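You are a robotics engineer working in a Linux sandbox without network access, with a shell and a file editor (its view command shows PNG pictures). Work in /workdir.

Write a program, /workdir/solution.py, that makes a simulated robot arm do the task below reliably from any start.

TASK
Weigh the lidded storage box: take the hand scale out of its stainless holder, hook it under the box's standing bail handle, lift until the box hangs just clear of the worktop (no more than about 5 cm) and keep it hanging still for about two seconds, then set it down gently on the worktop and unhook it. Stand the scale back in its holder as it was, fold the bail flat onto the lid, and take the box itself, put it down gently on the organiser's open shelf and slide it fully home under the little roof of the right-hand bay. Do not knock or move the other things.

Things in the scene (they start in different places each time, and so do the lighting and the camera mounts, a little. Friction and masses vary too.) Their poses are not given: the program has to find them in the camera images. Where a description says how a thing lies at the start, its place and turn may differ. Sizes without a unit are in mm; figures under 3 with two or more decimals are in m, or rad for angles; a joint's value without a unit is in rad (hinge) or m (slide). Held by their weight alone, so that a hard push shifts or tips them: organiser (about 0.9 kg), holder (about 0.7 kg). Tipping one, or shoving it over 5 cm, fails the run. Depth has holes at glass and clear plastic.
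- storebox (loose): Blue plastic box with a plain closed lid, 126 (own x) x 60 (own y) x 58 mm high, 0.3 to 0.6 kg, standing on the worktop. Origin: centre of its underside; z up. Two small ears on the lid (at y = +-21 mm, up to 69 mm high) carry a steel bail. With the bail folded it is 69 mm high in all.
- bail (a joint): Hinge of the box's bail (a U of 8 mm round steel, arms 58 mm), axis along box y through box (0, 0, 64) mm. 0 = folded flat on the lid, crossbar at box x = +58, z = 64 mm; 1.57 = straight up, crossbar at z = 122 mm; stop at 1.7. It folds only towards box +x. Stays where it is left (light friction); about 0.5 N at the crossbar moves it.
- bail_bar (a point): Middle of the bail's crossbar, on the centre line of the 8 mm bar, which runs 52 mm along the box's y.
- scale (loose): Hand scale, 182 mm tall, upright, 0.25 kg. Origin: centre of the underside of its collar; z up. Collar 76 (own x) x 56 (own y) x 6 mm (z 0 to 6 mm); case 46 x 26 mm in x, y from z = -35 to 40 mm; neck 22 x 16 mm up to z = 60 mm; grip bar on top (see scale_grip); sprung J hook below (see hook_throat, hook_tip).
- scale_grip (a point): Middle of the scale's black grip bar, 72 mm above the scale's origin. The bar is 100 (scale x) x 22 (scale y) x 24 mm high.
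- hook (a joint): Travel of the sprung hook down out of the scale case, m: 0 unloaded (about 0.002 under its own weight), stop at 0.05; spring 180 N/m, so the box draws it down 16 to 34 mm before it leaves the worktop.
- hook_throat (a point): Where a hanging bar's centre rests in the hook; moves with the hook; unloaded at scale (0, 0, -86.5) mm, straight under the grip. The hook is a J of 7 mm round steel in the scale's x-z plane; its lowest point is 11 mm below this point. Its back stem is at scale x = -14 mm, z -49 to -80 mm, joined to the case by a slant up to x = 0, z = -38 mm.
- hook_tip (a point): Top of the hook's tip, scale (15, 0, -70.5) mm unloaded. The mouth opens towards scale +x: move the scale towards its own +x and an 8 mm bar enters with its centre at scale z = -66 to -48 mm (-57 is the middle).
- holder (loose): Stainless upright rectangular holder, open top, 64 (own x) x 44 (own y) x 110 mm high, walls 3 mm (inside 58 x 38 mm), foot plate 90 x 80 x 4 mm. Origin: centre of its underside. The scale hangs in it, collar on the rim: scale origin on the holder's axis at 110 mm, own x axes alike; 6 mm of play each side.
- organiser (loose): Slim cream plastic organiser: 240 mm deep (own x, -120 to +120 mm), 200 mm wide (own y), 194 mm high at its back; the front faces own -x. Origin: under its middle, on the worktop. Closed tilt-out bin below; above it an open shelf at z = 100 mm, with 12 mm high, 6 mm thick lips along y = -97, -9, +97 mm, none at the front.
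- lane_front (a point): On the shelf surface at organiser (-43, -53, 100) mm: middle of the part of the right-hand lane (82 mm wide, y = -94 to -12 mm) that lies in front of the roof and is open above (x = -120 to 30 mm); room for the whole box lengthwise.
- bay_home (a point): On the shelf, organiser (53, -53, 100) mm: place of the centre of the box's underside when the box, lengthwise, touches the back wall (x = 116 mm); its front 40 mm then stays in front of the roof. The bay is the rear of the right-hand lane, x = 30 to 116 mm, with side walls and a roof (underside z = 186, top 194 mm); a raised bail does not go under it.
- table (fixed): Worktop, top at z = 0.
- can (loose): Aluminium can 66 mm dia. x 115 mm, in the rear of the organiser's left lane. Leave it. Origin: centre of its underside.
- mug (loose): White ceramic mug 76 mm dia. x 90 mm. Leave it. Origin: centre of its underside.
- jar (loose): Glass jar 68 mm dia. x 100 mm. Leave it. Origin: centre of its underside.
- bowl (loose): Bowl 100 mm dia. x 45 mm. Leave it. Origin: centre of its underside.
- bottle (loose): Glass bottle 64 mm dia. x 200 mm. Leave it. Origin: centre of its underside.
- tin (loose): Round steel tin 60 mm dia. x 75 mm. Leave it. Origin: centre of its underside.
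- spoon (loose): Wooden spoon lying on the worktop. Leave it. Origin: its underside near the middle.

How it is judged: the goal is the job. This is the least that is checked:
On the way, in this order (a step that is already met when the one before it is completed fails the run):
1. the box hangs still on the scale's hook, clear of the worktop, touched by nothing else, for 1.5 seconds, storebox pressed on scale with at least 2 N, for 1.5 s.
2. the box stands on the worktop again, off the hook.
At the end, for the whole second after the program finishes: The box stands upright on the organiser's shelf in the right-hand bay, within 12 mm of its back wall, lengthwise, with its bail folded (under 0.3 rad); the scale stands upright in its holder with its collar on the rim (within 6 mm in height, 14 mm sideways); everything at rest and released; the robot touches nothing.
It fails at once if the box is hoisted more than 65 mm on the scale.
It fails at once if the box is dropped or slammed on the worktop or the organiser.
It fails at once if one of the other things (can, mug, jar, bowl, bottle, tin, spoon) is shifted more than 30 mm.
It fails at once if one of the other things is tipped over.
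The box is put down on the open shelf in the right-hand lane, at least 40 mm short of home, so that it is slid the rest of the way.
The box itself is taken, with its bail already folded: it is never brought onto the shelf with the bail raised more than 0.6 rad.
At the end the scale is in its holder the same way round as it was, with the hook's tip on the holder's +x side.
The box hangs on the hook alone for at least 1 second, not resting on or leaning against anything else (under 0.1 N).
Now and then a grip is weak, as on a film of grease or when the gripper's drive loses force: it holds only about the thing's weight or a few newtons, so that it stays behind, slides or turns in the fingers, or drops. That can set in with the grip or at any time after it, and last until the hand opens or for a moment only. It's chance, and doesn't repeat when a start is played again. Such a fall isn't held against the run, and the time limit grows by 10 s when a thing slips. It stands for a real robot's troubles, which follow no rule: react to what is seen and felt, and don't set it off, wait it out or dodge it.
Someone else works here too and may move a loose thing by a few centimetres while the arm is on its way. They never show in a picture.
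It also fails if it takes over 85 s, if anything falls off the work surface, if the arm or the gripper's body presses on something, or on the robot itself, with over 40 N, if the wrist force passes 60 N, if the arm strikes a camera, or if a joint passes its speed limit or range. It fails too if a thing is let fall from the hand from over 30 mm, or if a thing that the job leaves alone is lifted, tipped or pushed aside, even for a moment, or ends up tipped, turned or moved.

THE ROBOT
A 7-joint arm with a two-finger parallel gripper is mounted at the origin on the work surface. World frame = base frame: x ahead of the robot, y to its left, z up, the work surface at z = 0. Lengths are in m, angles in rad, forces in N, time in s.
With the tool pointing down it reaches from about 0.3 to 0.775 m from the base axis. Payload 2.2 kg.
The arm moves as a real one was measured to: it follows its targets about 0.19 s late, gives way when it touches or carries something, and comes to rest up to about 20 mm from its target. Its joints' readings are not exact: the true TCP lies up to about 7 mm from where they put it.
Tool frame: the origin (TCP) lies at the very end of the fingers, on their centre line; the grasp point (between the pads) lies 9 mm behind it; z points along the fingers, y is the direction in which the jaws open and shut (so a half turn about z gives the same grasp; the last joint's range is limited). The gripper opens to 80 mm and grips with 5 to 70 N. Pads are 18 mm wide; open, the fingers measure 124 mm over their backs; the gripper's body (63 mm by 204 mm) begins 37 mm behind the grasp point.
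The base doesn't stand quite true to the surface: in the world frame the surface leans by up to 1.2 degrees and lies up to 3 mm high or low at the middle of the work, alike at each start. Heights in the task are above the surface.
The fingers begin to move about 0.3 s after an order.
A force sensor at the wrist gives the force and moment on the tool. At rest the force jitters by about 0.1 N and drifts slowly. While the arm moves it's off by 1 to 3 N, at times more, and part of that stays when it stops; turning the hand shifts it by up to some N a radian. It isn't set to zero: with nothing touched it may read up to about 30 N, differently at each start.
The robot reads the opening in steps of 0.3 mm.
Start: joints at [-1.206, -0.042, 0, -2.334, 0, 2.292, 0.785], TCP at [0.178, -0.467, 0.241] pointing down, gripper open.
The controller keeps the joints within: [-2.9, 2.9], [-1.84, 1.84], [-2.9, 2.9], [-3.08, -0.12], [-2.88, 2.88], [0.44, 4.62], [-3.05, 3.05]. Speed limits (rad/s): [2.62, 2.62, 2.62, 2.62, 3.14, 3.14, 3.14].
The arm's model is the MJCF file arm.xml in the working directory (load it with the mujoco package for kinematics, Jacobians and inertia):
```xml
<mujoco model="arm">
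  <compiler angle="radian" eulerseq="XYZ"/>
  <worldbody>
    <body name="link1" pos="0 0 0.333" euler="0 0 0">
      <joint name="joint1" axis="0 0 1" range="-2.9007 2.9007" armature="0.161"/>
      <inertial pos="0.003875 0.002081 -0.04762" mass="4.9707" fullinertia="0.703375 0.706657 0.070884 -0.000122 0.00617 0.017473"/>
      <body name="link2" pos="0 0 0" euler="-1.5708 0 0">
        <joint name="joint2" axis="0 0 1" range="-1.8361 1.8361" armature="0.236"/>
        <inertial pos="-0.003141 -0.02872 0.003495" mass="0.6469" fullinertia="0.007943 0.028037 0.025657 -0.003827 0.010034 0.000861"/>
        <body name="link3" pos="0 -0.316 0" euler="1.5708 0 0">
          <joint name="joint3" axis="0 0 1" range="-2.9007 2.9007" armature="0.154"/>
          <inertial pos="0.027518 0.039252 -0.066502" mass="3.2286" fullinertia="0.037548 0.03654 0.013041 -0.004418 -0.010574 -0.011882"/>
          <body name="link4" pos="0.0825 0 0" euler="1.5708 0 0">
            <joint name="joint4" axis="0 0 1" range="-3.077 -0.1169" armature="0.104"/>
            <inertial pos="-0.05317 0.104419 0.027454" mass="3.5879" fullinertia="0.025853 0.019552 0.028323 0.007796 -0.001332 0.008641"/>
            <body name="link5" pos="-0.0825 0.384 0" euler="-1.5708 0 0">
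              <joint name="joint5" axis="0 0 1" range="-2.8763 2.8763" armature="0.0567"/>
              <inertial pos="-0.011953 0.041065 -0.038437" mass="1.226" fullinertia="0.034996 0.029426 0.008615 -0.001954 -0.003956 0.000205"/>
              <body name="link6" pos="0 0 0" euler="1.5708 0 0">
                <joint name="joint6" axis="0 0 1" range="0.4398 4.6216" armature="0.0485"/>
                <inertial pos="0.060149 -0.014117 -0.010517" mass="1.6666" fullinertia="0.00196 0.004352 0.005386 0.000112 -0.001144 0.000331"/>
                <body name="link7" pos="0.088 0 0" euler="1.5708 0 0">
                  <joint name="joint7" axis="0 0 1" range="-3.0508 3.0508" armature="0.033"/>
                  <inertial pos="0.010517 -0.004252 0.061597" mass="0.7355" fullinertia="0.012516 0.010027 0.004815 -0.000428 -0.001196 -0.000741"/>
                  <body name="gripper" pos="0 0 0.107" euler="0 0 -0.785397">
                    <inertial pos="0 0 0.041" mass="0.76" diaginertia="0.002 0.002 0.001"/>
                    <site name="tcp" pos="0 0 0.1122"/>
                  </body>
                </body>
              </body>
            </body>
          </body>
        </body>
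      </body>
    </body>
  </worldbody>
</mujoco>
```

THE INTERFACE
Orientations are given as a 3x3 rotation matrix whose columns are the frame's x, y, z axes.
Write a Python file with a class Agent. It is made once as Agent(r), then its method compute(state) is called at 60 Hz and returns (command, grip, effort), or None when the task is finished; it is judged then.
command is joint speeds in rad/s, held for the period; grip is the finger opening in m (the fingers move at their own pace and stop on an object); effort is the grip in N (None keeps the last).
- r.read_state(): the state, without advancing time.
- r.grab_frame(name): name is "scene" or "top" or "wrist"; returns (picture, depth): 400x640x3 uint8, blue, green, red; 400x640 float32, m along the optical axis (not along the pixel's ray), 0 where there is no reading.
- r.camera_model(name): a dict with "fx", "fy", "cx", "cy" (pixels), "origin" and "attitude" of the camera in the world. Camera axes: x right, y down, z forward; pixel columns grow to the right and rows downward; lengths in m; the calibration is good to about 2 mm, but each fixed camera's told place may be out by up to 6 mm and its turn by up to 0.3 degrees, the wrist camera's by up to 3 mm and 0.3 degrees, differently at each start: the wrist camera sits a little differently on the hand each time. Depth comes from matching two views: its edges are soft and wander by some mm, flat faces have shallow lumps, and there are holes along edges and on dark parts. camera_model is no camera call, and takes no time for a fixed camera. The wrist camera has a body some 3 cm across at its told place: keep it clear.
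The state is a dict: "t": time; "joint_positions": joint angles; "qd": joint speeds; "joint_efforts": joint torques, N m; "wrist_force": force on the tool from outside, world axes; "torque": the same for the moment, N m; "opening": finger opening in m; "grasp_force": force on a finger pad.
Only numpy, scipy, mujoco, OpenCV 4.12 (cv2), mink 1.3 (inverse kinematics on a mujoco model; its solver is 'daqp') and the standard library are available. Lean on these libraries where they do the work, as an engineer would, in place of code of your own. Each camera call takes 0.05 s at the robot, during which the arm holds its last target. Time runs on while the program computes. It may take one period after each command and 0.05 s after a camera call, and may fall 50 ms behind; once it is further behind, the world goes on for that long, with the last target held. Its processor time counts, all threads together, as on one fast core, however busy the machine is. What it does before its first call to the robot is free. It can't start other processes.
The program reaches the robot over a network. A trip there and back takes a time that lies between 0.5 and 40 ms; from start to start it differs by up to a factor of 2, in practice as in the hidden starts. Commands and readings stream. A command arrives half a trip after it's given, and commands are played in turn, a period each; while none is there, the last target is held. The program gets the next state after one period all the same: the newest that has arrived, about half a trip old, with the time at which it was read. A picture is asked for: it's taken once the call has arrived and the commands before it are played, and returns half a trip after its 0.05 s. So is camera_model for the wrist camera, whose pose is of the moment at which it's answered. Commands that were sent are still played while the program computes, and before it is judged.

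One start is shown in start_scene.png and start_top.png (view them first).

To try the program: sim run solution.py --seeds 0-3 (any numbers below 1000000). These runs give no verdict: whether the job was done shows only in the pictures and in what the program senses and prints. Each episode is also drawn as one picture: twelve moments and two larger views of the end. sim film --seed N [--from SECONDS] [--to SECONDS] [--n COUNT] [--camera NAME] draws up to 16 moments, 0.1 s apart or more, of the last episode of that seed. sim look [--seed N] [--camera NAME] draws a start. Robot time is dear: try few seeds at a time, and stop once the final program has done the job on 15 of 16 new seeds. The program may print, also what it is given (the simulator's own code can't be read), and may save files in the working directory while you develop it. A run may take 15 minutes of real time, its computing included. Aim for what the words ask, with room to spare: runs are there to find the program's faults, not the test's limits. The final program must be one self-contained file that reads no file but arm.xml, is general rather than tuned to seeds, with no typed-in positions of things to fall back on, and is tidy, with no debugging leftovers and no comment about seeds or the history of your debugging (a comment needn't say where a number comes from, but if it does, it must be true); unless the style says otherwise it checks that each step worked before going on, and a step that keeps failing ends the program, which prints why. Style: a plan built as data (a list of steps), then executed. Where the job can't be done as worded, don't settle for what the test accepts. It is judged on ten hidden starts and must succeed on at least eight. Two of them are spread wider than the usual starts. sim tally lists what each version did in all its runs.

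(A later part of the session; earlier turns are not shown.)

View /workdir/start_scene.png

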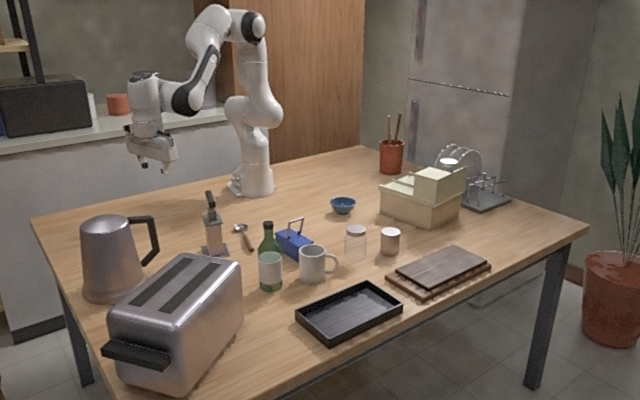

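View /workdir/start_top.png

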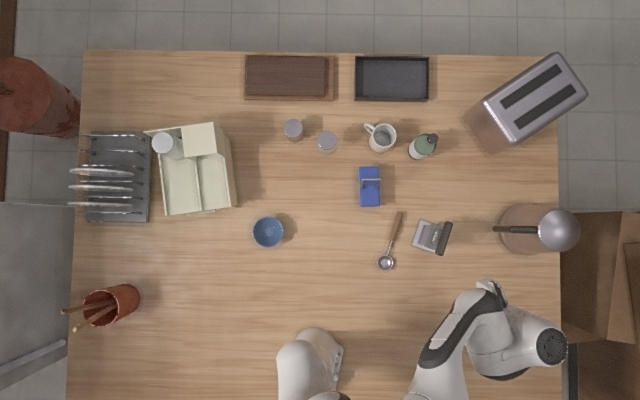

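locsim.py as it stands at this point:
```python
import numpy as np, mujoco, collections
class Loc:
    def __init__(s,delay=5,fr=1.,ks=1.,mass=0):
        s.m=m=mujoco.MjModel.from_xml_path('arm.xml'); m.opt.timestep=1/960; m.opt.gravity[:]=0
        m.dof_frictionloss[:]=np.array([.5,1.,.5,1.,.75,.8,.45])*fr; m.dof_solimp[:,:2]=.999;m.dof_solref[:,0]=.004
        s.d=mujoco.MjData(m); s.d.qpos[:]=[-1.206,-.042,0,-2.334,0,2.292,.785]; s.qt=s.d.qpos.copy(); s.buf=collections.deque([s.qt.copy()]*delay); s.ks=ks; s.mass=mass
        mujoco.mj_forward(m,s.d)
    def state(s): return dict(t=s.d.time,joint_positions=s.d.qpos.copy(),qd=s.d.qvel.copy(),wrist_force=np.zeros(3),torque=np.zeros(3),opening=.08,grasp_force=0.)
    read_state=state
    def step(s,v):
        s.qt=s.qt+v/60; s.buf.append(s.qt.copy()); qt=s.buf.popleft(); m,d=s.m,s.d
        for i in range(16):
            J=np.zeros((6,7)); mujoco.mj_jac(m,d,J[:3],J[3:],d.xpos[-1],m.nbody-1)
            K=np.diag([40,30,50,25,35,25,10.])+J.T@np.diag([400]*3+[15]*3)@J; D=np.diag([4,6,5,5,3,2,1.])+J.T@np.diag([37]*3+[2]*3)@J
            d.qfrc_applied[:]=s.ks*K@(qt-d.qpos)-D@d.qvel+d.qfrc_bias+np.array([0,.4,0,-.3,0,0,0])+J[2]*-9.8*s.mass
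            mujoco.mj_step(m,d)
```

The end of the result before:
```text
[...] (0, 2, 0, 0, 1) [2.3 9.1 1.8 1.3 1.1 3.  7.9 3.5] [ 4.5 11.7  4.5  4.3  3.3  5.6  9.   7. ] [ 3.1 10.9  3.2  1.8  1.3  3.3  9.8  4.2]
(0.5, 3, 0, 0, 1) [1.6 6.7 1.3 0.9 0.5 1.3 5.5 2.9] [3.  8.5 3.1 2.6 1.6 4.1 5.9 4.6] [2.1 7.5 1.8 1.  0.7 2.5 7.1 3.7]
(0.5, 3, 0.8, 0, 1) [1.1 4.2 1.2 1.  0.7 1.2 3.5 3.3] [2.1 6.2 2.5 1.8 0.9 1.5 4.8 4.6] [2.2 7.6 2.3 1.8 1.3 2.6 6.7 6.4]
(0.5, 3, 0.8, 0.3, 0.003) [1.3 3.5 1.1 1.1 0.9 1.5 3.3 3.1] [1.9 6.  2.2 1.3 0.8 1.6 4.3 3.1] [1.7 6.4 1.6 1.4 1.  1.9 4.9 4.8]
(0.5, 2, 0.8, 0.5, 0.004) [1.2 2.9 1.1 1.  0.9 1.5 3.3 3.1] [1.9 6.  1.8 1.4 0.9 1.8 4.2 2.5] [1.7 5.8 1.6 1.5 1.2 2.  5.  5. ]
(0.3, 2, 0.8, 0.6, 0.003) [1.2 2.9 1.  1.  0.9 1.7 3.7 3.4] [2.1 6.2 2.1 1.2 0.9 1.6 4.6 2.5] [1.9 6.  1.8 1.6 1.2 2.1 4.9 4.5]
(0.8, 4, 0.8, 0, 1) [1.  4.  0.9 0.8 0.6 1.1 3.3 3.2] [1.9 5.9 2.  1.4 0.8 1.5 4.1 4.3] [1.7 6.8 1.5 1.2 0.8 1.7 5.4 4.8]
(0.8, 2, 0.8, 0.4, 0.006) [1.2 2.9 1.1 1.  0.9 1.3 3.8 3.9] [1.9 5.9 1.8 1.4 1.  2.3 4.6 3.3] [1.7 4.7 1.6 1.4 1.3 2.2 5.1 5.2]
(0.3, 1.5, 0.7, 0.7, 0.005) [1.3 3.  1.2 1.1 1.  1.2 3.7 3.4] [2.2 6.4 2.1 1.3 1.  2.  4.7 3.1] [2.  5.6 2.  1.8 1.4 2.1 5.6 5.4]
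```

```bash
cd /workdir; cat > solution.py <<'E'
"""Weigh the storage box on the hand scale, then put both away.

The job is the list PLAN at the end of the file; Agent runs it step by step.
Poses are 4x4 matrices in the frame given by the joint readings. The top camera
finds things roughly; the wrist camera measures each again just before it is used.
"""
from collections import Counter, deque, namedtuple

import cv2
import mink
import mujoco
import numpy as np
from scipy.optimize import least_squares
from scipy.spatial.transform import Rotation

cv2.setNumThreads(1)

MM = 1e-3
DT = 1 / 60


class Failure(Exception):
    """A step did not have its intended result."""


class Slip(Failure):
    """The thing in the hand moved in the fingers or left them."""


def require(condition, reason):
    if not condition:
        raise Failure(reason)


# ---------------------------------------------------------------- geometry

def shift(x=0.0, y=0.0, z=0.0):
    pose = np.eye(4)
    pose[:3, 3] = x, y, z
    return pose


def turn(x=0.0, y=0.0, z=0.0):
    pose = np.eye(4)
    pose[:3, :3] = cv2.Rodrigues(np.array([x, y, z], float))[0]
    return pose


inv = np.linalg.inv
DOWN = turn(x=np.pi)  # tool pointing down, its x axis (the camera's side) unchanged


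def apply(pose, points):
    return points @ pose[:3, :3].T + pose[:3, 3]


def yaw_of(pose):
    return np.arctan2(pose[1, 0], pose[0, 0])


def rotation_between(a, b):
    return Rotation.from_matrix(b[:3, :3] @ a[:3, :3].T).as_rotvec()


def distance(a, b):
    return np.linalg.norm(a[:3, 3] - b[:3, 3])


def angle(a, b):
    return np.linalg.norm(rotation_between(a, b))


def at_height(pose, z):
    return shift(z=z - pose[2, 3]) @ pose


class Shape:
    """A union of blocks (x0, x1, y0, y1, z0, z1 in mm); `levels` are the
    heights of the top faces by which it is recognised from above."""

    def __init__(self, blocks, levels=()):
        self.blocks = np.array(blocks, float) * MM
        self.centres = (self.blocks[:, 1::2] + self.blocks[:, ::2]) / 2
        self.halves = (self.blocks[:, 1::2] - self.blocks[:, ::2]) / 2
        self.levels = np.array(levels) * MM
        self.radius = np.hypot(*np.abs(self.blocks[:, :4]).reshape(-1, 2, 2).max(2).T).max()

    def gap(self, points):
        """Signed distance of points, given in the shape's frame, from its surface."""
        d = np.abs(points[:, None] - self.centres) - self.halves
        return (np.linalg.norm(np.maximum(d, 0), axis=2) + np.minimum(d.max(2), 0)).min(1)

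    def height(self, x, y):
        top = np.zeros_like(x)
        for x0, x1, y0, y1, _, z1 in self.blocks:
            top = np.maximum(top, z1 * ((x >= x0) & (x <= x1) & (y >= y0) & (y <= y1)))
        return top


BOX = Shape([(-63, 63, -30, 30, 0, 58)], [58])
SCALE_BLOCKS = [(-50, 50, -11, 11, 60, 84), (-11, 11, -8, 8, 40, 60),
                (-23, 23, -13, 13, -35, 40), (-38, 38, -28, 28, 0, 6)]
HOLDER_BLOCKS = [(-32, -29, -22, 22, 0, 110), (29, 32, -22, 22, 0, 110),
                 (-32, 32, -22, -19, 0, 110), (-32, 32, 19, 22, 0, 110)]
SCALE = Shape(SCALE_BLOCKS)
HOLDER = Shape(HOLDER_BLOCKS, [110])
SCALE_IN_HOLDER = Shape([(*b[:4], b[4] + 110, b[5] + 110) for b in SCALE_BLOCKS]
                        + HOLDER_BLOCKS, [194, 116])
ORGANISER = Shape([(-120, 120, -100, 100, 0, 100), (30, 120, -100, -6, 100, 194),
                   (116, 120, -100, 100, 100, 194)]
                  + [(-120, 120, y - 3, y + 3, 100, 112) for y in (-97, -9, 97)], [100, 194])

BAIL_HINGE, BAIL_ARM, BAIL_WIRE = 64 * MM, 58 * MM, 4 * MM
RIM = 110 * MM
HOOK_MOUTH, HOOK_THROAT, HOOK_BOTTOM = -58 * MM, -88.5 * MM, -100 * MM  # scale z
SHELF, LANE_Y, HOME_X = 100 * MM, -53 * MM, 53 * MM                     # organiser frame
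PAD_HALF_WIDTH, PAD_LENGTH, OPEN = 9 * MM, 18 * MM, 80 * MM
# Outline of the hand: centre x, y, half sizes x, y, and height above the TCP.
HAND_PARTS = np.array([(0, 0, 32, 102, 46), (72, -11, 18, 18, 73)]) * MM


def bail_bar(bail):
    """Centre of the crossbar in the box's frame, for a bail angle from its +x axis."""
    return np.array([BAIL_ARM * np.cos(bail), 0, BAIL_HINGE + BAIL_ARM * np.sin(bail)])


# ---------------------------------------------------------------- vision

class View:
    """One picture as points in the world. `smooth` marks those away from depth edges."""

    def __init__(self, picture, depth, model, camera, stride=1):
        rough = cv2.morphologyEx(cv2.medianBlur(depth, 3), cv2.MORPH_GRADIENT, np.ones((3, 3)))
        v, u = np.nonzero(depth[::stride, ::stride] > 0)
        v, u = v * stride, u * stride
        z = depth[v, u]
        rays = np.c_[(u - model["cx"]) / model["fx"], (v - model["cy"]) / model["fy"], np.ones(len(z))]
        self.points = apply(camera, rays * z[:, None])
        self.smooth = rough[v, u] < 0.04 * z
        hue, saturation, _ = cv2.cvtColor(picture, cv2.COLOR_BGR2HSV)[v, u].T
        self.blue = (hue > 106) & (hue < 135) & (saturation > 70)

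    def keep(self, mask):
        self.points, self.smooth, self.blue = self.points[mask], self.smooth[mask], self.blue[mask]


def camera_pose(model):
    pose = shift(*model["origin"])
    pose[:3, :3] = model["attitude"]
    return pose


def thin(points, count):
    if len(points) <= count:
        return points
    return points[np.random.default_rng(0).choice(len(points), count, replace=False)]


def find_worktop(points):
    """Frame whose x-y plane is the worktop."""
    points = thin(points[(np.abs(points[:, 2]) < 0.03) & (np.hypot(*points[:, :2].T) < 0.9)], 3000)
    require(len(points) > 200, "the worktop is not in view")
    design = np.c_[points[:, :2], np.ones(len(points))]
    plane = np.array([0, 0, np.median(points[:, 2])])
    for band in np.array([12, 6, 4, 3, 2]) * MM:
        near = np.abs(design @ plane - points[:, 2]) < band
        plane = np.linalg.lstsq(design[near], points[near, 2], rcond=None)[0]
    return shift(z=plane[2]) @ turn(plane[1], -plane[0])


def search(shape, points, base, span, yaws, cell, band):
    """Match the shape's top faces against a height map of the points, within `span`
    of the frame `base`. Returns the best pose and its score (1: whole and exact)."""
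    k = int((shape.radius + 0.012) / cell)
    n = int(span / cell) + k
    local = apply(inv(base), points)
    index = np.rint(local[:, :2] / cell).astype(int) + n
    inside = ((index >= 0) & (index <= 2 * n)).all(1)
    heights = np.full((2 * n + 1, 2 * n + 1), -np.inf)
    np.maximum.at(heights, tuple(index[inside].T), local[inside, 2])
    maps = [(np.float32(np.abs(heights - level) < band),
             np.float32(np.isfinite(heights) & (heights < level - 2 * band))) for level in shape.levels]
    gx, gy = np.mgrid[-k:k + 1, -k:k + 1] * cell
    margin = np.ones((2 * round(0.008 / cell) + 1,) * 2)
    best = -np.inf, None
    for yaw in yaws:
        c, s = np.cos(yaw), np.sin(yaw)
        top = shape.height(c * gx + s * gy, c * gy - s * gx)
        score, area = 0, 0
        for level, (found, lower) in zip(shape.levels, maps):
            face = np.float32(np.abs(top - level) < MM)
            around = cv2.dilate(face, margin) * (top < level - band)
            score = (score + cv2.matchTemplate(found, face - around / 2, cv2.TM_CCORR)
                     - cv2.matchTemplate(lower, face, cv2.TM_CCORR))
            area += face.sum()
        i, j = np.unravel_index(score.argmax(), score.shape)
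        if score[i, j] / area > best[0]:
            best = score[i, j] / area, shift((i + k - n) * cell, (j + k - n) * cell) @ turn(z=yaw)
    return base @ best[1], best[0]


ON_WORKTOP, IN_FINGERS, ANY_WAY = [0, 1, 2, 5], [0, 1, 2, 4], [0, 1, 2, 3, 4, 5]


def refine(shape, points, pose, freedom, reaches=(8 * MM, 4 * MM)):
    """Fit the shape to the points near it, moving it only along the given freedoms
    (0-2 shifts, 3-5 turns). Returns the pose and the number of points on its surface."""
    local = apply(inv(pose), points)
    local = thin(local[np.hypot(*local[:, :2].T) < shape.radius + 2 * reaches[0]], 6000)
    offset = np.zeros(6)

    def motion(values):
        offset[freedom] = values
        return shift(*offset[:3]) @ turn(*offset[3:] * 10)

    def gaps(values, subset):
        return shape.gap(apply(inv(motion(values)), subset))

    values = np.zeros(len(freedom))
    for reach in reaches:
        near = thin(local[np.abs(gaps(values, local)) < reach], 1500)
        if len(near) < 30:
            return pose, 0
        values = least_squares(lambda v: np.r_[gaps(v, near), 0.1 * v] / MM, values, loss="soft_l1",
                               f_scale=reach / 4 / MM, x_scale=MM, max_nfev=10, ftol=1e-3).x
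    return pose @ motion(values), int((np.abs(gaps(values, local)) < 2 * MM).sum())


def measure_bail(points, box):
    """Bail angle from the box frame's +x axis (0 to pi), or None if the crossbar is not seen."""
    x, y, z = apply(inv(box), points).T
    near = (np.abs(y) < 17 * MM) & (z > 62 * MM) & (np.abs(np.hypot(x, z - BAIL_HINGE) - BAIL_ARM) < 9 * MM)
    if near.sum() < 15:
        return None
    angles = np.linspace(0, np.pi, 315)
    bars = np.array([bail_bar(a)[[0, 2]] for a in angles])
    gaps = np.linalg.norm(np.c_[x, z][near][:, None] - bars, axis=2) - BAIL_WIRE
    votes = np.exp(-(gaps / (2 * MM)) ** 2).sum(0)
    return angles[votes.argmax()] if votes.max() > 10 else None


def pad_offset(points):
    """By how much the open fingers' pads are seen out of place (tool frame)."""
    x, y, z = points.T
    pad = (np.abs(x) < 16 * MM) & (np.abs(np.abs(y) - 44 * MM) < 10 * MM) & (z > -24 * MM) & (z < 0)
    face = pad & (z > -13 * MM) & (np.abs(x) < 5 * MM)
    dy = (np.median(y[face & (y > 0)]) + np.median(y[face & (y < 0)])) / 2
    flank = pad & (np.abs(np.abs(y - dy) - 44.5 * MM) < 2 * MM)
    dz = np.median(z[flank & (np.abs(x) < 5 * MM)]) + PAD_LENGTH
    dx = np.median(x[flank & (z > -13 * MM)]) - PAD_HALF_WIDTH
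    return np.clip(np.nan_to_num([dx, dy, dz]), -4 * MM, 4 * MM)


def hook_evidence(before, after, model, scale):
    """Compare the change between two scene pictures with the scale's outline, the
    mouth towards +x and towards -x. Positive speaks for +x."""
    return 1.0


# ---------------------------------------------------------------- arm

class Arm:
    """Follows tool poses. The joint targets lead the wanted motion by what the soft
    servo would lose to damping, inertia and friction; a PI term removes the rest."""

    STIFFNESS = np.diag([40, 30, 50, 25, 35, 25, 10.]), np.diag([400] * 3 + [15.] * 3)
    DAMPING = np.diag([4, 6, 5, 5, 3, 2, 1.]), np.diag([37] * 3 + [2.] * 3)
    FRICTION = np.array([0.5, 1, 0.5, 1, 0.75, 0.8, 0.45])
    DELAY = 0.12
    MAX_SPEED = 0.8 * np.array([2.62] * 4 + [3.14] * 3)

    def __init__(self):
        self.model = mujoco.MjModel.from_xml_path("arm.xml")
        self.data = mujoco.MjData(self.model)
        self.config = mink.Configuration(self.model)
        self.tool_task = mink.FrameTask("tcp", "site", 1.0, 0.5, lm_damping=1e-3)
        self.posture_task = mink.PostureTask(self.model, cost=[0, 0, 0.02, 0, 0, 0, 0], gain=0.02)
        self.posture_task.set_target(np.zeros(7))
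        self.limits = [mink.ConfigurationLimit(self.model, min_distance_from_limits=0.06)]
        self.history, self.forces = deque(maxlen=20), deque(maxlen=5)
        self.speed, self.friction, self.integral = np.zeros((3, 7))
        self.grip, self.effort = OPEN, 20.0
        self.state = self.target = self.goal = None

    def sense(self, state):
        self.state = state
        self.forces.append(state["wrist_force"])
        if self.target is None:
            self.target = np.array(state["joint_positions"])
            self.stop()

    def tool(self, joints=None):
        self.data.qpos[:] = self.state["joint_positions"] if joints is None else joints
        mujoco.mj_kinematics(self.model, self.data)
        pose = shift(*self.data.site_xpos[0])
        pose[:3, :3] = self.data.site_xmat[0].reshape(3, 3)
        return pose

    def force(self):
        return np.mean(self.forces, axis=0)

    def stop(self):
        """Give up the rest of a move: stay where the arm is."""
        self.config.update(np.array(self.state["joint_positions"]))
        self.goal = self.tool()
        self.speed = np.zeros(7)
        self.history.clear()

    def command(self):
        """Joint speeds for the next period, towards self.goal."""
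        self.tool_task.set_target(mink.SE3.from_matrix(self.goal))
        speed = mink.solve_ik(self.config, [self.tool_task, self.posture_task], DT, "daqp",
                              damping=1e-6, limits=self.limits)
        speed /= max(1, np.abs(speed / self.MAX_SPEED).max())
        self.config.integrate_inplace(speed, DT)
        acceleration = np.clip((speed - self.speed) / DT, -8, 8)
        self.speed, wanted = speed, self.config.q

        self.history.append(np.r_[self.state["t"], wanted])
        times, *past = np.array(self.history).T
        error = (np.array([np.interp(self.state["t"] - self.DELAY, times, q) for q in past])
                 - self.state["joint_positions"])

        data, flange, inertia = self.config.data, np.zeros((6, 7)), np.zeros(7)
        mujoco.mj_jacBody(self.model, data, flange[:3], flange[3:], self.model.body("gripper").id)
        mujoco.mj_crb(self.model, data)
        mujoco.mj_mulM(self.model, data, inertia, acceleration)
        stiffness, damping = (joint + flange.T @ tool @ flange for joint, tool in (self.STIFFNESS, self.DAMPING))
        direction = 0.7 * np.tanh(speed / 0.01) + 0.3 * np.tanh(error / 0.005)
        self.friction += 0.4 * (direction * self.FRICTION - self.friction)
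        limit = np.array([3, 10, 3, 8, 2, 3, 1.5])
        self.integral = np.clip(self.integral + 3 * DT * stiffness @ error, -limit, limit)
        torque = damping @ speed + inertia + self.friction + self.integral
        target = wanted + 0.6 * error + np.linalg.solve(stiffness, torque)
        target = np.clip(target, self.model.jnt_range[:, 0] + 0.02, self.model.jnt_range[:, 1] - 0.02)
        command = np.clip((target - self.target) / DT, -self.MAX_SPEED, self.MAX_SPEED)
        self.target += command * DT
        return command

    # The methods below are generators: each `yield` lets one period pass.

    def wait(self, seconds):
        for _ in range(round(seconds / DT)):
            yield

    def settle(self, tolerance=1.5 * MM, patience=0.7):
        yield from self.wait(self.DELAY)
        for _ in range(round(patience / DT)):
            if distance(self.tool(), self.goal) < tolerance and np.abs(self.state["qd"]).max() < 0.03:
                return
            yield

    def move(self, *poses, pace=1.0, max_force=15.0, overlap=0.35, settle=True):
        """Go through the poses on straight minimum-jerk legs, rounding the corners."""
        origin, legs, start, end = self.goal, [], 0.0, 0.0
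        for a, b in zip((origin, *poses), poses):
            length, swing = distance(a, b), angle(a, b)
            time = max(0.2, 2.4 * length ** 0.5, 1.1 * swing ** 0.5, 0.8 * swing + 1.7 * length) / pace
            start = end - overlap * min(time, end - start)
            end = start + time
            legs.append((start, time, b[:3, 3] - a[:3, 3], rotation_between(a, b)))
        rest = self.force()
        for t in np.arange(DT, end + DT, DT):
            self.goal = origin.copy()
            for start, time, step, spin in legs:
                u = np.clip((t - start) / time, 0, 1)
                share = u ** 3 * (10 - 15 * u + 6 * u * u)
                self.goal[:3, 3] += share * step
                self.goal[:3, :3] = turn(*share * spin)[:3, :3] @ self.goal[:3, :3]
            yield
            if np.linalg.norm(self.force() - rest) > max_force:
                self.stop()
                raise Failure("the hand met something on its way")
        if settle:
            yield from self.settle()

    def feel(self, direction, travel, speed, force):
        """Creep along a direction until `force` resists. Returns whether it did."""
        rest = self.force()
        steps = round(travel / speed / DT)
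        for i in range(steps + round(2 * self.DELAY / DT)):
            if i < steps:
                self.goal = shift(*direction * speed * DT) @ self.goal
            yield
            if (rest - self.force()) @ direction > force:
                self.stop()
                return True
        return False

    def fingers(self, opening, effort=20.0):
        """Open or shut the fingers and wait until they stand still."""
        self.grip, self.effort = opening, effort
        yield from self.wait(0.4)
        seen = deque(maxlen=7)
        for _ in range(round(2 / DT)):
            seen.append(self.state["opening"])
            if abs(seen[-1] - opening) < MM or (len(seen) == seen.maxlen and np.ptp(seen) < 0.4 * MM):
                return
            yield


# ---------------------------------------------------------------- the job

class Job:
    """What is known of the scene, and the steps that change it."""

    SCALE_GRASP = shift(z=61 * MM) @ DOWN   # tool in the scale's frame
    BOX_GRASP_HEIGHT = 33 * MM
    GRIP_FORCE = 60.0
    STAND_OFF = 42 * MM                     # hook to crossbar, before and after hooking
    HOIST = 80 * MM
    SHELF_X = -47 * MM

    def __init__(self, robot, arm):
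        self.robot, self.arm = robot, arm
        self.pose = {}          # "box", "holder", "organiser"
        self.outline = {}       # their points from above, in their own frames
        self.clutter = None     # points of everything else
        self.held = None        # pose of the held thing in the tool frame
        self.width = None       # finger opening while a thing is held
        self.hook_side = None   # +1 if the mouth opens to the camera's side, else -1
        self.bail = None
        self.weighed = False

    # ---- seeing

    def look(self):
        """Wrist view, without the hand itself."""
        picture, depth = self.robot.grab_frame("wrist")
        self.arm.sense(self.robot.read_state())
        view = View(picture, depth, self.lens, self.mount, stride=2)
        x, _, z = view.points.T
        view.keep(~((np.abs(x) < 14 * MM) & (z < 3 * MM)) & (z > -35 * MM) | (x > 40 * MM))
        view.tool = self.arm.tool()
        view.points = apply(view.tool, view.points)
        view.worktop = find_worktop(view.points[view.smooth])
        return view

    def locate(self, name, shape, view, level=0.0, least=0.25):
        """Measure a standing thing again, allowing for its having been moved."""
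        old = inv(view.worktop) @ self.pose[name]
        base = view.worktop @ shift(*old[:2, 3], level) @ turn(z=yaw_of(old))
        points = view.points
        if name == "box":
            points = points[view.blue | (apply(inv(base), points)[:, 2] < 0.03)]
        cell = 4 * MM if shape is ORGANISER else 2.5 * MM
        pose, score = search(shape, points, base, 0.07, np.radians(np.arange(-24, 25, 4)), cell, 7 * MM)
        require(score > least, f"the {name} is not where it was last seen")
        solid = view.smooth & (apply(inv(base), view.points)[:, 2] > 8 * MM)
        pose, _ = refine(shape, view.points[solid & view.blue if name == "box" else solid], pose, ON_WORKTOP)
        self.pose[name] = pose
        return pose

    def locate_box(self, view, level=0.0):
        box = self.locate("box", BOX, view, level)
        self.bail = measure_bail(view.points[~view.blue], box)
        return box

    def approach(self, name, measure, place):
        """Go to place(thing's pose) and look, again and again until the two agree."""
        for _ in range(4):
            yield from self.arm.move(place(self.pose[name]))
            view = self.look()
            measure(view)
            wanted = place(self.pose[name])
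            if distance(wanted, self.arm.goal) < 6 * MM and angle(wanted, self.arm.goal) < 0.08:
                return view
        raise Failure(f"the {name} does not stay in one place")

    def in_hand(self, shape, view):
        """Pose of the held thing in the tool frame, as seen."""
        points = view.points[view.smooth & view.blue if shape is BOX else view.smooth]
        pose, support = refine(shape, apply(inv(view.tool), points), self.held, IN_FINGERS,
                               (16 * MM, 8 * MM, 3 * MM))
        if support < 300:
            raise Slip("the held thing is not seen in the fingers")
        return pose

    def check_grip(self, shape, view):
        """Measure the held thing again; it must not have moved in the fingers."""
        old, self.held = self.held, self.in_hand(shape, view)
        moved = np.linalg.norm((inv(self.held) - inv(old))[:3, 3])
        if moved > 4 * MM or angle(old, self.held) > 0.06:
            raise Slip(f"it moved {moved / MM:.0f} mm and {angle(old, self.held):.2f} rad in the fingers")

    # ---- keeping clear

    def obstacles(self, *left_out):
        return np.vstack([self.clutter] + [apply(self.pose[name], points)
                                           for name, points in self.outline.items() if name not in left_out])

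    def highest(self, a, b, radius, *left_out):
        """Height of the tallest thing within `radius` of the way from pose a to pose b."""
        points = self.obstacles(*left_out)
        way, offsets = b[:2, 3] - a[:2, 3], points[:, :2] - a[:2, 3]
        along = np.clip(offsets @ way / (way @ way + 1e-9), 0, 1)
        return points[np.linalg.norm(offsets - along[:, None] * way, axis=1) < radius, 2].max(initial=0)

    def room(self, tool):
        """Distance between the hand, pointing down, and the nearest thing but the box."""
        local = apply(inv(tool), self.obstacles("box"))[:, None]
        beside = np.linalg.norm(np.maximum(np.abs(local[..., :2] - HAND_PARTS[:, :2]) - HAND_PARTS[:, 2:4], 0), axis=2)
        return np.maximum(beside, local[..., 2] + HAND_PARTS[:, 4]).min()

    def travel(self, tool, hanging=0.0, radius=0.07, left_out=()):
        """Go to a pose over whatever is in between; a load hangs `hanging` below the TCP."""
        here = self.arm.goal
        safe = max(self.highest(here, tool, radius, *left_out) + hanging + 0.025,
                   self.highest(here, tool, 0.14) - HAND_PARTS[0, 4] + 0.025)
        up, over = at_height(here, max(safe, here[2, 3])), at_height(tool, max(safe, tool[2, 3]))
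        way = [up] * int(distance(up, here) > MM) + [over] * int(distance(over, tool) > MM)
        yield from self.arm.move(*way, tool, overlap=0.3)

    def rise(self, z):
        if self.arm.goal[2, 3] < z:
            yield from self.arm.move(at_height(self.arm.goal, z), max_force=25, settle=False)

    # ---- gripping

    def grasp(self, thing, width):
        yield from self.arm.fingers(0.0, self.GRIP_FORCE)
        opening = self.arm.state["opening"]
        require(abs(opening - width) < 4 * MM, f"the fingers shut to {opening / MM:.0f} mm")
        self.held = inv(self.arm.tool()) @ thing
        self.held = DOWN @ shift(*(DOWN @ self.held)[:3, 3] * [1, 0, 1]) @ turn(y=-(DOWN @ self.held)[2, 0])
        self.width = opening

    def release(self, opening=OPEN):
        self.held = self.width = None
        yield from self.arm.fingers(opening)

    def watch(self):
        """Called every period: a thing that leaves the fingers lets them shut."""
        if self.width is not None and self.arm.state["opening"] < self.width - 6 * MM:
            self.held = self.width = None
            raise Slip("it left the fingers")

    def carrying(self, thing):
        """Tool pose that puts the held thing at the given pose."""
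        return thing @ inv(self.held)

    # ---- steps

    def survey(self):
        robot = self.robot
        self.background = robot.grab_frame("scene")[0]
        self.lens = robot.camera_model("wrist")
        mount = inv(self.arm.tool()) @ camera_pose(self.lens)
        own = View(*robot.grab_frame("wrist"), self.lens, mount)
        self.mount = shift(*-pad_offset(own.points[own.smooth])) @ mount

        model = robot.camera_model("top")
        view = View(*robot.grab_frame("top"), model, camera_pose(model))
        worktop = find_worktop(view.points)
        x, y, z = apply(inv(worktop), view.points).T
        view.keep((x > 0.1) & (np.hypot(x, y) > 0.2) & (np.hypot(x, y) < 0.9) & (z > -0.02) & (z < 0.225))
        low = apply(inv(worktop), view.points)[:, 2] < 0.02
        rest = view.points[~low & view.smooth]
        half_turn = np.radians(np.arange(-90, 90, 7.5))
        for name, shape, points, cell in (
                ("organiser", ORGANISER, view.points, 8 * MM),
                ("box", BOX, view.points[view.blue | low], 5 * MM),
                ("holder", SCALE_IN_HOLDER, view.points, 5 * MM)):
            pose, score = search(shape, points, worktop @ shift(0.45), 0.6, half_turn, cell, 10 * MM)
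            require(score > 0.2, f"the top camera does not find the {name}")
            self.pose[name] = pose
            local = apply(inv(pose), rest)
            own = shape.gap(local * [1, 1, 0] + [0, 0, shape.levels[0] - MM]) < 15 * MM
            own |= shape.gap(local) < 15 * MM
            self.outline[name], rest = local[own], rest[~own]
        self.clutter = rest
        yield

    def take_scale(self):
        def measure(view):
            self.locate("holder", SCALE_IN_HOLDER, view)

        def above(height):
            return lambda holder: holder @ shift(z=RIM + height) @ self.SCALE_GRASP

        self.arm.grip = OPEN
        yield from self.travel(above(0.09)(self.pose["holder"]))
        measure(self.look())
        yield from self.approach("holder", measure, above(0.04))
        holder = self.pose["holder"]
        yield from self.arm.move(above(0)(holder), max_force=8)
        yield from self.grasp(holder @ shift(z=RIM), 22 * MM)
        self.held = self.in_hand(SCALE, self.look())
        yield from self.arm.move(self.carrying(holder @ shift(z=RIM + 0.02)), pace=0.7, settle=False)
        yield from self.arm.wait(0.2)
        self.check_grip(SCALE, self.look())
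        yield from self.arm.move(self.carrying(holder @ shift(z=RIM - HOOK_BOTTOM + 0.025)), pace=0.9)
        self.check_grip(SCALE, self.look())

    def over_box(self, box):
        """Tool pose from which the bail is seen past the scale, the hook above it."""
        return self.carrying(box @ shift(-0.055, 0, 0.145 - HOOK_BOTTOM))

    def carry_scale(self, tool):
        yield from self.travel(tool, self.held[2, 3] - HOOK_BOTTOM, 0.085)

    def find_hook_side(self):
        """Show the hook broadside to the scene camera."""
        if self.hook_side:
            return
        model = self.robot.camera_model("scene")
        tool = self.over_box(self.pose["box"])
        sight = np.array(model["origin"]) - tool[:3, 3]
        broadside = (np.arctan2(sight[1], sight[0]) - yaw_of(tool)) % np.pi - np.pi / 2
        broadside -= np.clip(broadside, -0.35, 0.35)
        yield from self.carry_scale(tool @ turn(z=-broadside))
        picture = self.robot.grab_frame("scene")[0]
        evidence = hook_evidence(self.background, picture, model, self.arm.tool() @ self.held)
        self.hook_side = 1 if evidence > 0 else -1

    def hook_pose(self, x, bar):
        return self.carrying(self.pose["box"] @ shift(bar[0] + x, 0, bar[2] - HOOK_MOUTH))

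    def hook_bail(self):
        def measure(view):
            self.check_grip(SCALE, view)
            self.locate_box(view)
            require(self.bail is not None and abs(self.bail - np.pi / 2) < 0.5, "the bail is not standing")

        yield from self.approach("box", measure, self.over_box)
        back = -self.hook_side * self.STAND_OFF
        entry = self.hook_pose(back, bail_bar(self.bail))
        yield from self.arm.move(at_height(entry, self.arm.goal[2, 3]), entry, max_force=6)
        if self.hook_side > 0:
            yield from self.approach("box", measure, lambda _: self.hook_pose(back, bail_bar(self.bail)))
        yield from self.arm.move(self.hook_pose(0, bail_bar(self.bail)), pace=0.6, max_force=6)

    def hanging_box(self, view):
        return refine(BOX, view.points[view.smooth & view.blue], self.pose["box"], ANY_WAY,
                      (24 * MM, 8 * MM, 3 * MM))[0]

    def weigh(self):
        standing = self.pose["box"]
        hooked = self.hook_pose(0, bail_bar(np.pi / 2))
        empty = self.arm.force()
        for lift in (HOOK_MOUTH - HOOK_THROAT + 10 * MM, self.HOIST - 20 * MM, self.HOIST):
            yield from self.arm.move(shift(z=lift) @ hooked, pace=0.55, settle=False)
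            self.check_grip(SCALE, self.look())
        yield from self.arm.settle()
        still_since, last = self.arm.state["t"], None
        for _ in range(14):
            yield from self.arm.wait(0.25)
            view = self.look()
            self.check_grip(SCALE, view)
            box = self.hanging_box(view)
            clearance = apply(inv(view.worktop) @ box, np.array([(x, y, 0) for x in BOX.blocks[0, :2]
                                                                 for y in BOX.blocks[0, 2:4]]))[:, 2].min()
            require(clearance > 4 * MM, "the box does not hang clear of the worktop")
            if last is not None and distance(box, last) > 3 * MM:
                still_since = self.arm.state["t"]
            last = box
            if self.arm.state["t"] - still_since > 2.2:
                break
        else:
            raise Failure("the box does not come to rest on the hook")
        print(f"The box weighs about {(empty - self.arm.force())[2] / 9.81:.2f} kg "
              f"and hung {clearance / MM:.0f} mm clear.")
        self.pose["box"] = standing
        self.weighed = True

    def unhook(self):
        upright = bail_bar(np.pi / 2)
        yield from self.arm.move(self.hook_pose(0, upright), pace=0.3)
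        self.held = self.in_hand(SCALE, self.look())
        yield from self.arm.move(self.hook_pose(0, upright))
        out = self.hook_pose(-self.hook_side * self.STAND_OFF, upright)
        yield from self.arm.move(out, pace=0.7, max_force=6, settle=False)
        top = self.over_box(self.pose["box"])
        yield from self.arm.move(at_height(out, top[2, 3]), top, pace=0.8, max_force=4.5)
        view = self.look()
        self.held = self.in_hand(SCALE, view)
        box = self.locate_box(view)
        require(abs((inv(view.worktop) @ box)[2, 3]) < 4 * MM, "the box is not standing on the worktop")

    def return_scale(self):
        def measure(view):
            self.held = self.in_hand(SCALE, view)
            view.keep(SCALE.gap(apply(inv(view.tool @ self.held), view.points)) > 15 * MM)
            self.locate("holder", HOLDER, view, least=0.1)

        def above(x):
            return lambda holder: self.carrying(holder @ shift(x, 0, RIM - HOOK_BOTTOM + 0.025))

        yield from self.carry_scale(above(-0.045)(self.pose["holder"]))
        measure(self.look())
        yield from self.approach("holder", measure, above(-0.02))
        holder = self.pose["holder"]
        yield from self.arm.move(above(0)(holder), self.carrying(holder @ shift(z=RIM + 0.05)), max_force=6)
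        yield from self.arm.move(self.carrying(holder @ shift(z=RIM + 4 * MM)), pace=0.6, max_force=6)
        yield from self.arm.feel(-holder[:3, 2], 9 * MM, 0.015, 3.0)
        yield from self.release()
        yield from self.arm.move(holder @ shift(z=RIM + 0.07) @ self.SCALE_GRASP)
        view = self.look()
        seated = self.locate("holder", SCALE_IN_HOLDER, view)
        require(abs((inv(view.worktop) @ seated)[2, 3]) < 4 * MM, "the scale's collar is not on the rim")

    def box_view(self, box):
        return box @ shift(-0.03, 0, 0.165) @ DOWN

    def fold_bail(self):
        """Push the crossbar over with the side of the shut fingertips, then press it down."""
        self.arm.grip = 0.0
        yield from self.travel(self.box_view(self.pose["box"]) @ shift(z=-0.03))
        self.locate_box(self.look())
        yield from self.approach("box", self.locate_box, self.box_view)
        require(self.bail is not None, "the bail is not seen")

        def leaning(side):
            return self.bail if side > 0 else np.pi - self.bail

        def tip(side, bail, dx, dz):
            x, _, z = bail_bar(bail)
            return self.pose["box"] @ shift(side * (x + dx), 0, z + dz) @ DOWN @ turn(z=twist)

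        behind, under = -PAD_HALF_WIDTH - BAIL_WIRE, -9 * MM
        # The bail's stop is 0.13 rad past upright: if it goes further, that is its folding side.
        first = int(np.sign(np.cos(self.bail))) if abs(self.bail - np.pi / 2) > 0.2 else 1
        for side in (first, -first):
            twist = 0.0
            twist = max((0.0, 0.5, -0.5, np.pi / 2, -np.pi / 2), key=lambda a: min(0.025, self.room(
                tip(side, 0, 0, BAIL_WIRE) @ turn(z=a))) - 0.002 * abs(a))
            if leaning(side) < 0.75:
                break
            start = tip(side, leaning(side), behind - 10 * MM, under)
            yield from self.arm.move(at_height(start, self.arm.goal[2, 3]), start, max_force=8)
            if leaning(side) < 1.35:
                break
            yield from self.arm.move(tip(side, 1.27, behind, under), pace=0.6, max_force=8)
            self.locate_box(self.look())
            if self.bail is not None and leaning(side) < 1.38:
                break
            yield from self.arm.move(start, at_height(start, start[2, 3] + 0.04))
        else:
            raise Failure("the bail folds to neither side")
        if leaning(side) >= 0.75:
            arc = [tip(side, bail, behind, under) for bail in (1.1, 0.85, 0.6) if bail < leaning(side)]
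            yield from self.arm.move(*arc, overlap=0.5, pace=0.7, max_force=8, settle=False)
            yield from self.arm.move(tip(side, 0.6, behind - 3 * MM, 22 * MM), settle=False)
        yield from self.arm.move(tip(side, 0.6, 4 * MM, 22 * MM), tip(side, 0.1, -2 * MM, BAIL_WIRE),
                                 pace=0.7, max_force=8)
        yield from self.arm.feel(-self.pose["box"][:3, 2], 9 * MM, 0.02, 3.5)
        self.arm.grip = OPEN
        above = self.pose["box"] @ shift(z=0.115) @ DOWN @ turn(z=twist)
        yield from self.arm.move(at_height(self.arm.goal, above[2, 3]), above)
        self.locate_box(self.look())
        require(self.bail is not None and leaning(side) < 0.15, "the bail is not flat on the lid")

    def take_box(self):
        self.arm.grip = OPEN
        grasps = [shift(x * MM, 0, self.BOX_GRASP_HEIGHT + z * MM) @ DOWN
                  for z in (0, 7) for x in (0, -8, 8, -16, 16)]
        grasp = max(grasps, key=lambda g: min(0.012, self.room(self.pose["box"] @ g)))
        yield from self.approach("box", self.locate_box, lambda box: box @ shift(z=0.06) @ grasp)
        require(self.bail is not None and np.sin(self.bail) < 0.2, "the bail is not flat on the lid")
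        box = self.pose["box"]
        yield from self.arm.move(box @ shift(z=0.035) @ grasp, box @ grasp, max_force=8)
        yield from self.grasp(box, 60 * MM)
        self.held = self.in_hand(BOX, self.look())
        yield from self.arm.move(self.carrying(box @ shift(z=0.015)), pace=0.6)
        self.check_grip(BOX, self.look())

    def shelve_box(self):
        def measure(view):
            self.check_grip(BOX, view)
            view.keep(BOX.gap(apply(inv(view.tool @ self.held), view.points)) > 15 * MM)
            self.locate("organiser", ORGANISER, view, least=0.1)

        def above(height, x=self.SHELF_X, y=LANE_Y):
            return lambda organiser: self.carrying(organiser @ shift(x, y, SHELF + height))

        yield from self.travel(above(0.075, -0.085)(self.pose["organiser"]), self.held[2, 3], 0.095)
        measure(self.look())
        yield from self.approach("organiser", measure, above(0.04))
        organiser = self.pose["organiser"]
        yield from self.arm.move(above(4 * MM)(organiser), pace=0.55, max_force=7)
        yield from self.arm.feel(-organiser[:3, 2], 10 * MM, 0.015, 4.0)
        self.pose["box"] = self.arm.tool() @ self.held
        yield from self.release()

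    def slide_home(self):
        """Push on the box's end with both fingertips, the hand leaning away from the roof."""
        lean = turn(y=-0.25) @ DOWN

        def pusher(box_x, z=0.028, y=LANE_Y):
            return self.pose["organiser"] @ shift(box_x - BOX.halves[0, 0] - PAD_HALF_WIDTH, y, SHELF + z) @ lean

        def box_place(view):
            self.locate("organiser", ORGANISER, view, least=0.1)
            return inv(self.pose["organiser"]) @ self.locate("box", BOX, view, SHELF)

        place = inv(self.pose["organiser"]) @ self.pose["box"]
        ready = pusher(place[0, 3] - 0.018, 0.10)
        yield from self.arm.move(at_height(self.arm.goal, ready[2, 3]), settle=False)
        self.arm.grip = 0.03
        yield from self.arm.move(ready)
        place = box_place(self.look())
        require(abs(place[1, 3] - LANE_Y) < 13 * MM and abs(place[2, 3] - SHELF) < 5 * MM,
                "the box does not stand in the lane")
        yield from self.arm.move(pusher(place[0, 3] - 0.018, y=place[1, 3]), max_force=8)
        yield from self.arm.move(pusher(place[0, 3] - 2 * MM, y=place[1, 3]), settle=False)
        yield from self.arm.move(pusher(HOME_X - 8 * MM), pace=0.4, max_force=9)
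        gap = HOME_X - box_place(self.look())[0, 3]
        forward = self.pose["organiser"][:3, 0]
        yield from self.arm.feel(forward, max(gap, 0) + 2 * MM, 0.012, 4.0)
        yield from self.arm.move(shift(*-0.03 * forward) @ self.arm.goal, pusher(HOME_X - 0.04, 0.09))
        gap = HOME_X - box_place(self.look())[0, 3]
        require(gap < 5 * MM, f"the box stands {gap / MM:.0f} mm short of home")
        print(f"The box is home, {gap / MM:.1f} mm from the back wall as seen.")

    # ---- recoveries

    def back_off(self):
        yield from self.arm.wait(0.2)
        yield from self.rise(self.arm.goal[2, 3] + 0.05)


Step = namedtuple("Step", "name action recovery resume")

PLAN = [
    Step("survey", Job.survey, Job.back_off, "survey"),
    Step("take the scale", Job.take_scale, Job.back_off, "take the scale"),
    Step("find the hook's side", Job.find_hook_side, Job.back_off, "take the scale"),
    Step("hook the bail", Job.hook_bail, Job.back_off, "hook the bail"),
    Step("weigh the box", Job.weigh, Job.back_off, "hook the bail"),
    Step("set down and unhook", Job.unhook, Job.back_off, "set down and unhook"),
    Step("return the scale", Job.return_scale, Job.back_off, "return the scale"),
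    Step("fold the bail", Job.fold_bail, Job.back_off, "fold the bail"),
    Step("take the box", Job.take_box, Job.back_off, "take the box"),
    Step("put the box on the shelf", Job.shelve_box, Job.back_off, "take the box"),
    Step("slide the box home", Job.slide_home, Job.back_off, "slide the box home"),
]
MAX_TRIES = 1


class Agent:
    def __init__(self, r):
        self.arm = Arm()
        self.job = Job(r, self.arm)
        self.program = self.execute(PLAN)

    def watched(self, action):
        for _ in action(self.job):
            yield
            self.job.watch()

    def execute(self, plan):
        names, failures, index = [step.name for step in plan], Counter(), 0
        while index < len(plan):
            step = plan[index]
            try:
                yield from self.watched(step.action)
                print(f"{self.arm.state['t']:5.1f} s  done: {step.name}")
                index += 1
            except Failure as failure:
                print(f"{self.arm.state['t']:5.1f} s  failed to {step.name}: {failure}")
                failures[step.name] += 1
                if failures[step.name] >= MAX_TRIES:
                    print("Giving up.")
                    return
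                yield from step.recovery(self.job)
                index = names.index(step.resume)

    def compute(self, state):
        self.arm.sense(state)
        try:
            next(self.program)
        except StopIteration:
            return None
        return self.arm.command(), self.arm.grip, self.arm.effort
E
cat > devtail.py <<'E'

import pickle as _pk, time as _tm, traceback as _tb
_Base=Agent
class _R:
    def __init__(s,r,a): s.r=r; s.a=a
    def __getattr__(s,n): return getattr(s.r,n)
    def grab_frame(s,n):
        im,dp=s.r.grab_frame(n); j=s.a.job
        s.a.fr.append(dict(n=n,im=im,dp=dp,st=s.r.read_state(),model=None if n=='wrist' else s.r.camera_model(n),pose=dict(j.pose),held=j.held,bail=j.bail)); return im,dp
class Agent(_Base):
    def __init__(s,r):
        s.fr=[];s.log=[];super().__init__(_R(r,s)); s.id='d/r%d.pkl'%int(_tm.time()*1000%1e9)
    def compute(s,st):
        try: o=super().compute(st)
        except Exception: print(_tb.format_exc()); o=None
        s.log.append((st,s.arm.goal.copy(),s.arm.grip))
        if o is None or st['t']>84.5 and not hasattr(s,'sv'):
            s.sv=1;_pk.dump(dict(fr=s.fr,log=s.log,lens=s.job.lens,mount=s.job.mount,pose=s.job.pose),open(s.id,'wb')); print(s.id)
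        return o
E
cat > t1.py <<'E'
import pickle,time,numpy as np
from solution import *
from locsim import Loc
np.set_printoptions(precision=4,suppress=True,linewidth=200)
def sh(p): return np.r_[p[:3,3]*1000,np.degrees(yaw_of(p))].round(1)
for k in (0,1):
    log,fr=pickle.load(open(f'd/ex1_{k}.pkl','rb'))
    class R:
        i=0
        def grab_frame(s,n): f=fr[s.i] if s.i else [f for f in fr if f[0]==n][0]; return f[1],f[2]
        def camera_model(s,n): return [f for f in fr if f[0]==n][0][3]
        def read_state(s): return fr[s.i][4]
    r=R();a=Arm();a.sense(fr[0][4]);j=Job(r,a);t=time.process_time();list(j.survey());print('survey',time.process_time()-t,j.mount[:3,3])
    for n in j.pose: print(n,sh(j.pose[n]),len(j.outline[n]))
    for i,(n,*_) in enumerate(fr):
        if n!='wrist' or i<3: continue
        r.i=i;t=time.process_time();v=j.look();t1=time.process_time()-t
        try:
          if i<6: p=j.locate('holder',SCALE_IN_HOLDER,v)
          elif i<12: p=j.locate_box(v)
          else: p=j.locate('organiser',ORGANISER,v)
        except Failure as e: print(e)
        print(i,sh(p),(inv(v.worktop)@p)[2,3].round(4),j.bail,round(t1,3),round(time.process_time()-t,3))
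for kw in (dict(delay=6),dict(delay=8,fr=.7,mass=.5),dict(delay=5,fr=1.3)):
    L=Loc(**kw);a=Arm();a.sense(L.state());c=0
    for p in (shift(.45,-.3,.28)@turn(z=.5)@DOWN,shift(.45,-.3,.2)@turn(z=.5)@DOWN,shift(.4,0,.3)@turn(z=-.5)@DOWN,shift(.44,0,.3)@turn(z=-.5)@DOWN,shift(.27,.2,.13)@turn(y=-.25)@DOWN):
        t0=L.d.time;mx=0;n=0;c=0
        for _ in a.move(p):
            t=time.process_time();v=a.command();c+=time.process_time()-t;n+=1;L.step(v);a.sense(L.state());mx=max(mx,abs(L.d.qvel).max())
        e=distance(a.tool(),p),angle(a.tool(),p);T=L.d.time-t0;E=[]
        for _ in range(90): L.step(a.command());a.sense(L.state());E.append(distance(a.tool(),p))
        print(round(T,2),np.array(e)*1e3,max(E)*1e3,E[-1]*1e3,mx,c/n,L.d.qpos.round(2))
E
OMP_NUM_THREADS=1 python3 t1.py
```

```text
survey 0.24499021500000007 [ 0.0719 -0.0096 -0.092 ]
organiser [434.  408.    2.9  15. ] 5974
box [425.  -45.   -2.4  -7.5] 742
holder [ 560.  -305.    -4.8   -7.5] 528
3 [ 566.3 -324.4    4.7   -4.7] -0.0004 None 0.008 0.053
4 [ 566.5 -322.8    4.    -5.6] -0.0004 None 0.008 0.058
5 [ 566.3 -324.2    4.1   -5.1] -0.0004 None 0.007 0.053
6 [439.1 -57.5   6.    1.6] -0.0 1.3506847396007073 0.008 0.045
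9 [438.4 -55.6   5.2  -2.6] -0.0 1.3606898117458976 0.008 0.048
10 [438.7 -58.9   5.8  -0.9] 0.0001 1.3506847396007073 0.008 0.045
11 [443.  -58.4   5.9  -1.6] 0.0001 1.4007101003266593 0.008 0.046
12 [448.4 401.1   8.2  14.1] -0.0002 1.4007101003266593 0.007 0.091
survey 0.24251920399999993 [ 0.0724 -0.0128 -0.0916]
organiser [586.  352.    7.2  -7.5] 6084
box [570.  -80.    3.8 -30. ] 769
holder [ 435.  -305.     1.3   22.5] 518
3 [ 442.9 -316.1    3.3   25.9] -0.0001 None 0.008 0.054
4 [ 437.1 -313.7    2.6   25.2] -0.0001 None 0.009 0.097
5 [ 437.2 -314.5    2.7   26.1] -0.0001 None 0.008 0.049
6 [575.9 -87.    5.8 -25.7] 0.0002 1.5707963267948966 0.008 0.045
9 [573.7 -87.2   5.4 -26.9] 0.0001 1.5707963267948966 0.007 0.051
10 [574.4 -88.6   5.6 -27.6] 0.0001 1.5607912546497063 0.007 0.042
11 [576.3 -90.1   5.5 -27.6] 0.0001 1.6108166153756582 0.007 0.04
12 [596.6 356.8  10.8  -7.6] 0.0001 1.6108166153756582 0.007 0.096
2.17 [1.4817 4.9827] 1.4511470632337895 0.6309283777067717 1.010179659636337 0.00021232483076921802 [-0.59  0.02  0.   -2.15 -0.    2.17 -0.3 ]
0.8 [0.9406 5.695 ] 0.8765912454960435 0.5115953972173888 0.6912314665464304 0.00020365843749997614 [-0.59  0.14  0.   -2.23 -0.    2.36 -0.3 ]
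1.68 [1.4807 7.0028] 1.4262881692754117 0.282269211003695 2.1726269083766825 0.00020365531683167866 [-0.   -0.43  0.   -2.57  0.    2.14  1.28]
0.6 [1.3123 6.7345] 1.2697255179925941 0.22325106897646405 0.5635266277555999 0.00020207450000000706 [-0.   -0.3   0.   -2.45  0.    2.14  1.29]
1.75 [1.0889 2.896 ] 1.062555149948134 0.6054299013850047 1.926345931641407 0.00021360598095235668 [ 0.57 -0.26 -0.01 -3.02 -0.67  2.92  2.  ]
2.47 [1.486  6.1452] 1.3818642558421437 0.18108701017732953 1.052495359371822 0.0002254094189188793 [-0.59  0.02  0.   -2.15  0.    2.17 -0.3 ]
1.43 [1.4622 1.94  ] 1.2550771989823548 0.2617194633348817 0.5186322627947988 0.00022724373255812887 [-0.59  0.14  0.   -2.23  0.    2.36 -0.3 ]
2.08 [1.4679 2.874 ] 1.4117048411672024 0.6027589782805081 2.2532359591455293 0.00020567327200000918 [-0.   -0.43  0.   -2.57  0.    2.13  1.29]
1.3 [2.0918 5.2319] 2.234742542468295 0.4037752414861463 0.609169494950151 0.0002107795897436072 [-0.   -0.3   0.   -2.45 -0.    2.15  1.29]
2.17 [2.3    4.0087] 2.319613045569956 0.2812361932625071 2.0076541574402036 0.0002008309923076853 [ 0.57 -0.26 -0.01 -3.01 -0.67  2.92  2.  ]
2.35 [1.4775 9.593 ] 1.4389717192416158 0.19907578135029907 1.0087396494210312 0.00021966370212768457 [-0.59  0.02  0.   -2.15 -0.    2.17 -0.3 ]
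1.35 [0.9539 4.3285] 0.89211945935417 0.2392874038343011 0.6638227705024201 0.00021083796296296868 [-0.59  0.14  0.   -2.23 -0.    2.36 -0.3 ]
2.18 [1.66   5.0145] 1.643218452764544 0.41134445680879234 2.137735650070658 0.00021047919847331543 [-0.   -0.43  0.   -2.56  0.    2.14  1.28]
1.3 [2.3717 6.056 ] 2.2670971138410123 0.30607481827169364 0.44572428330282254 0.0002072883974359096 [-0.   -0.3   0.   -2.45  0.    2.15  1.29]
2.17 [1.638  5.7613] 1.624443519069029 0.15577961202817206 1.9236997562871332 0.00022512201538459428 [ 0.57 -0.26 -0.   -3.01 -0.67  2.92  2.  ]
```

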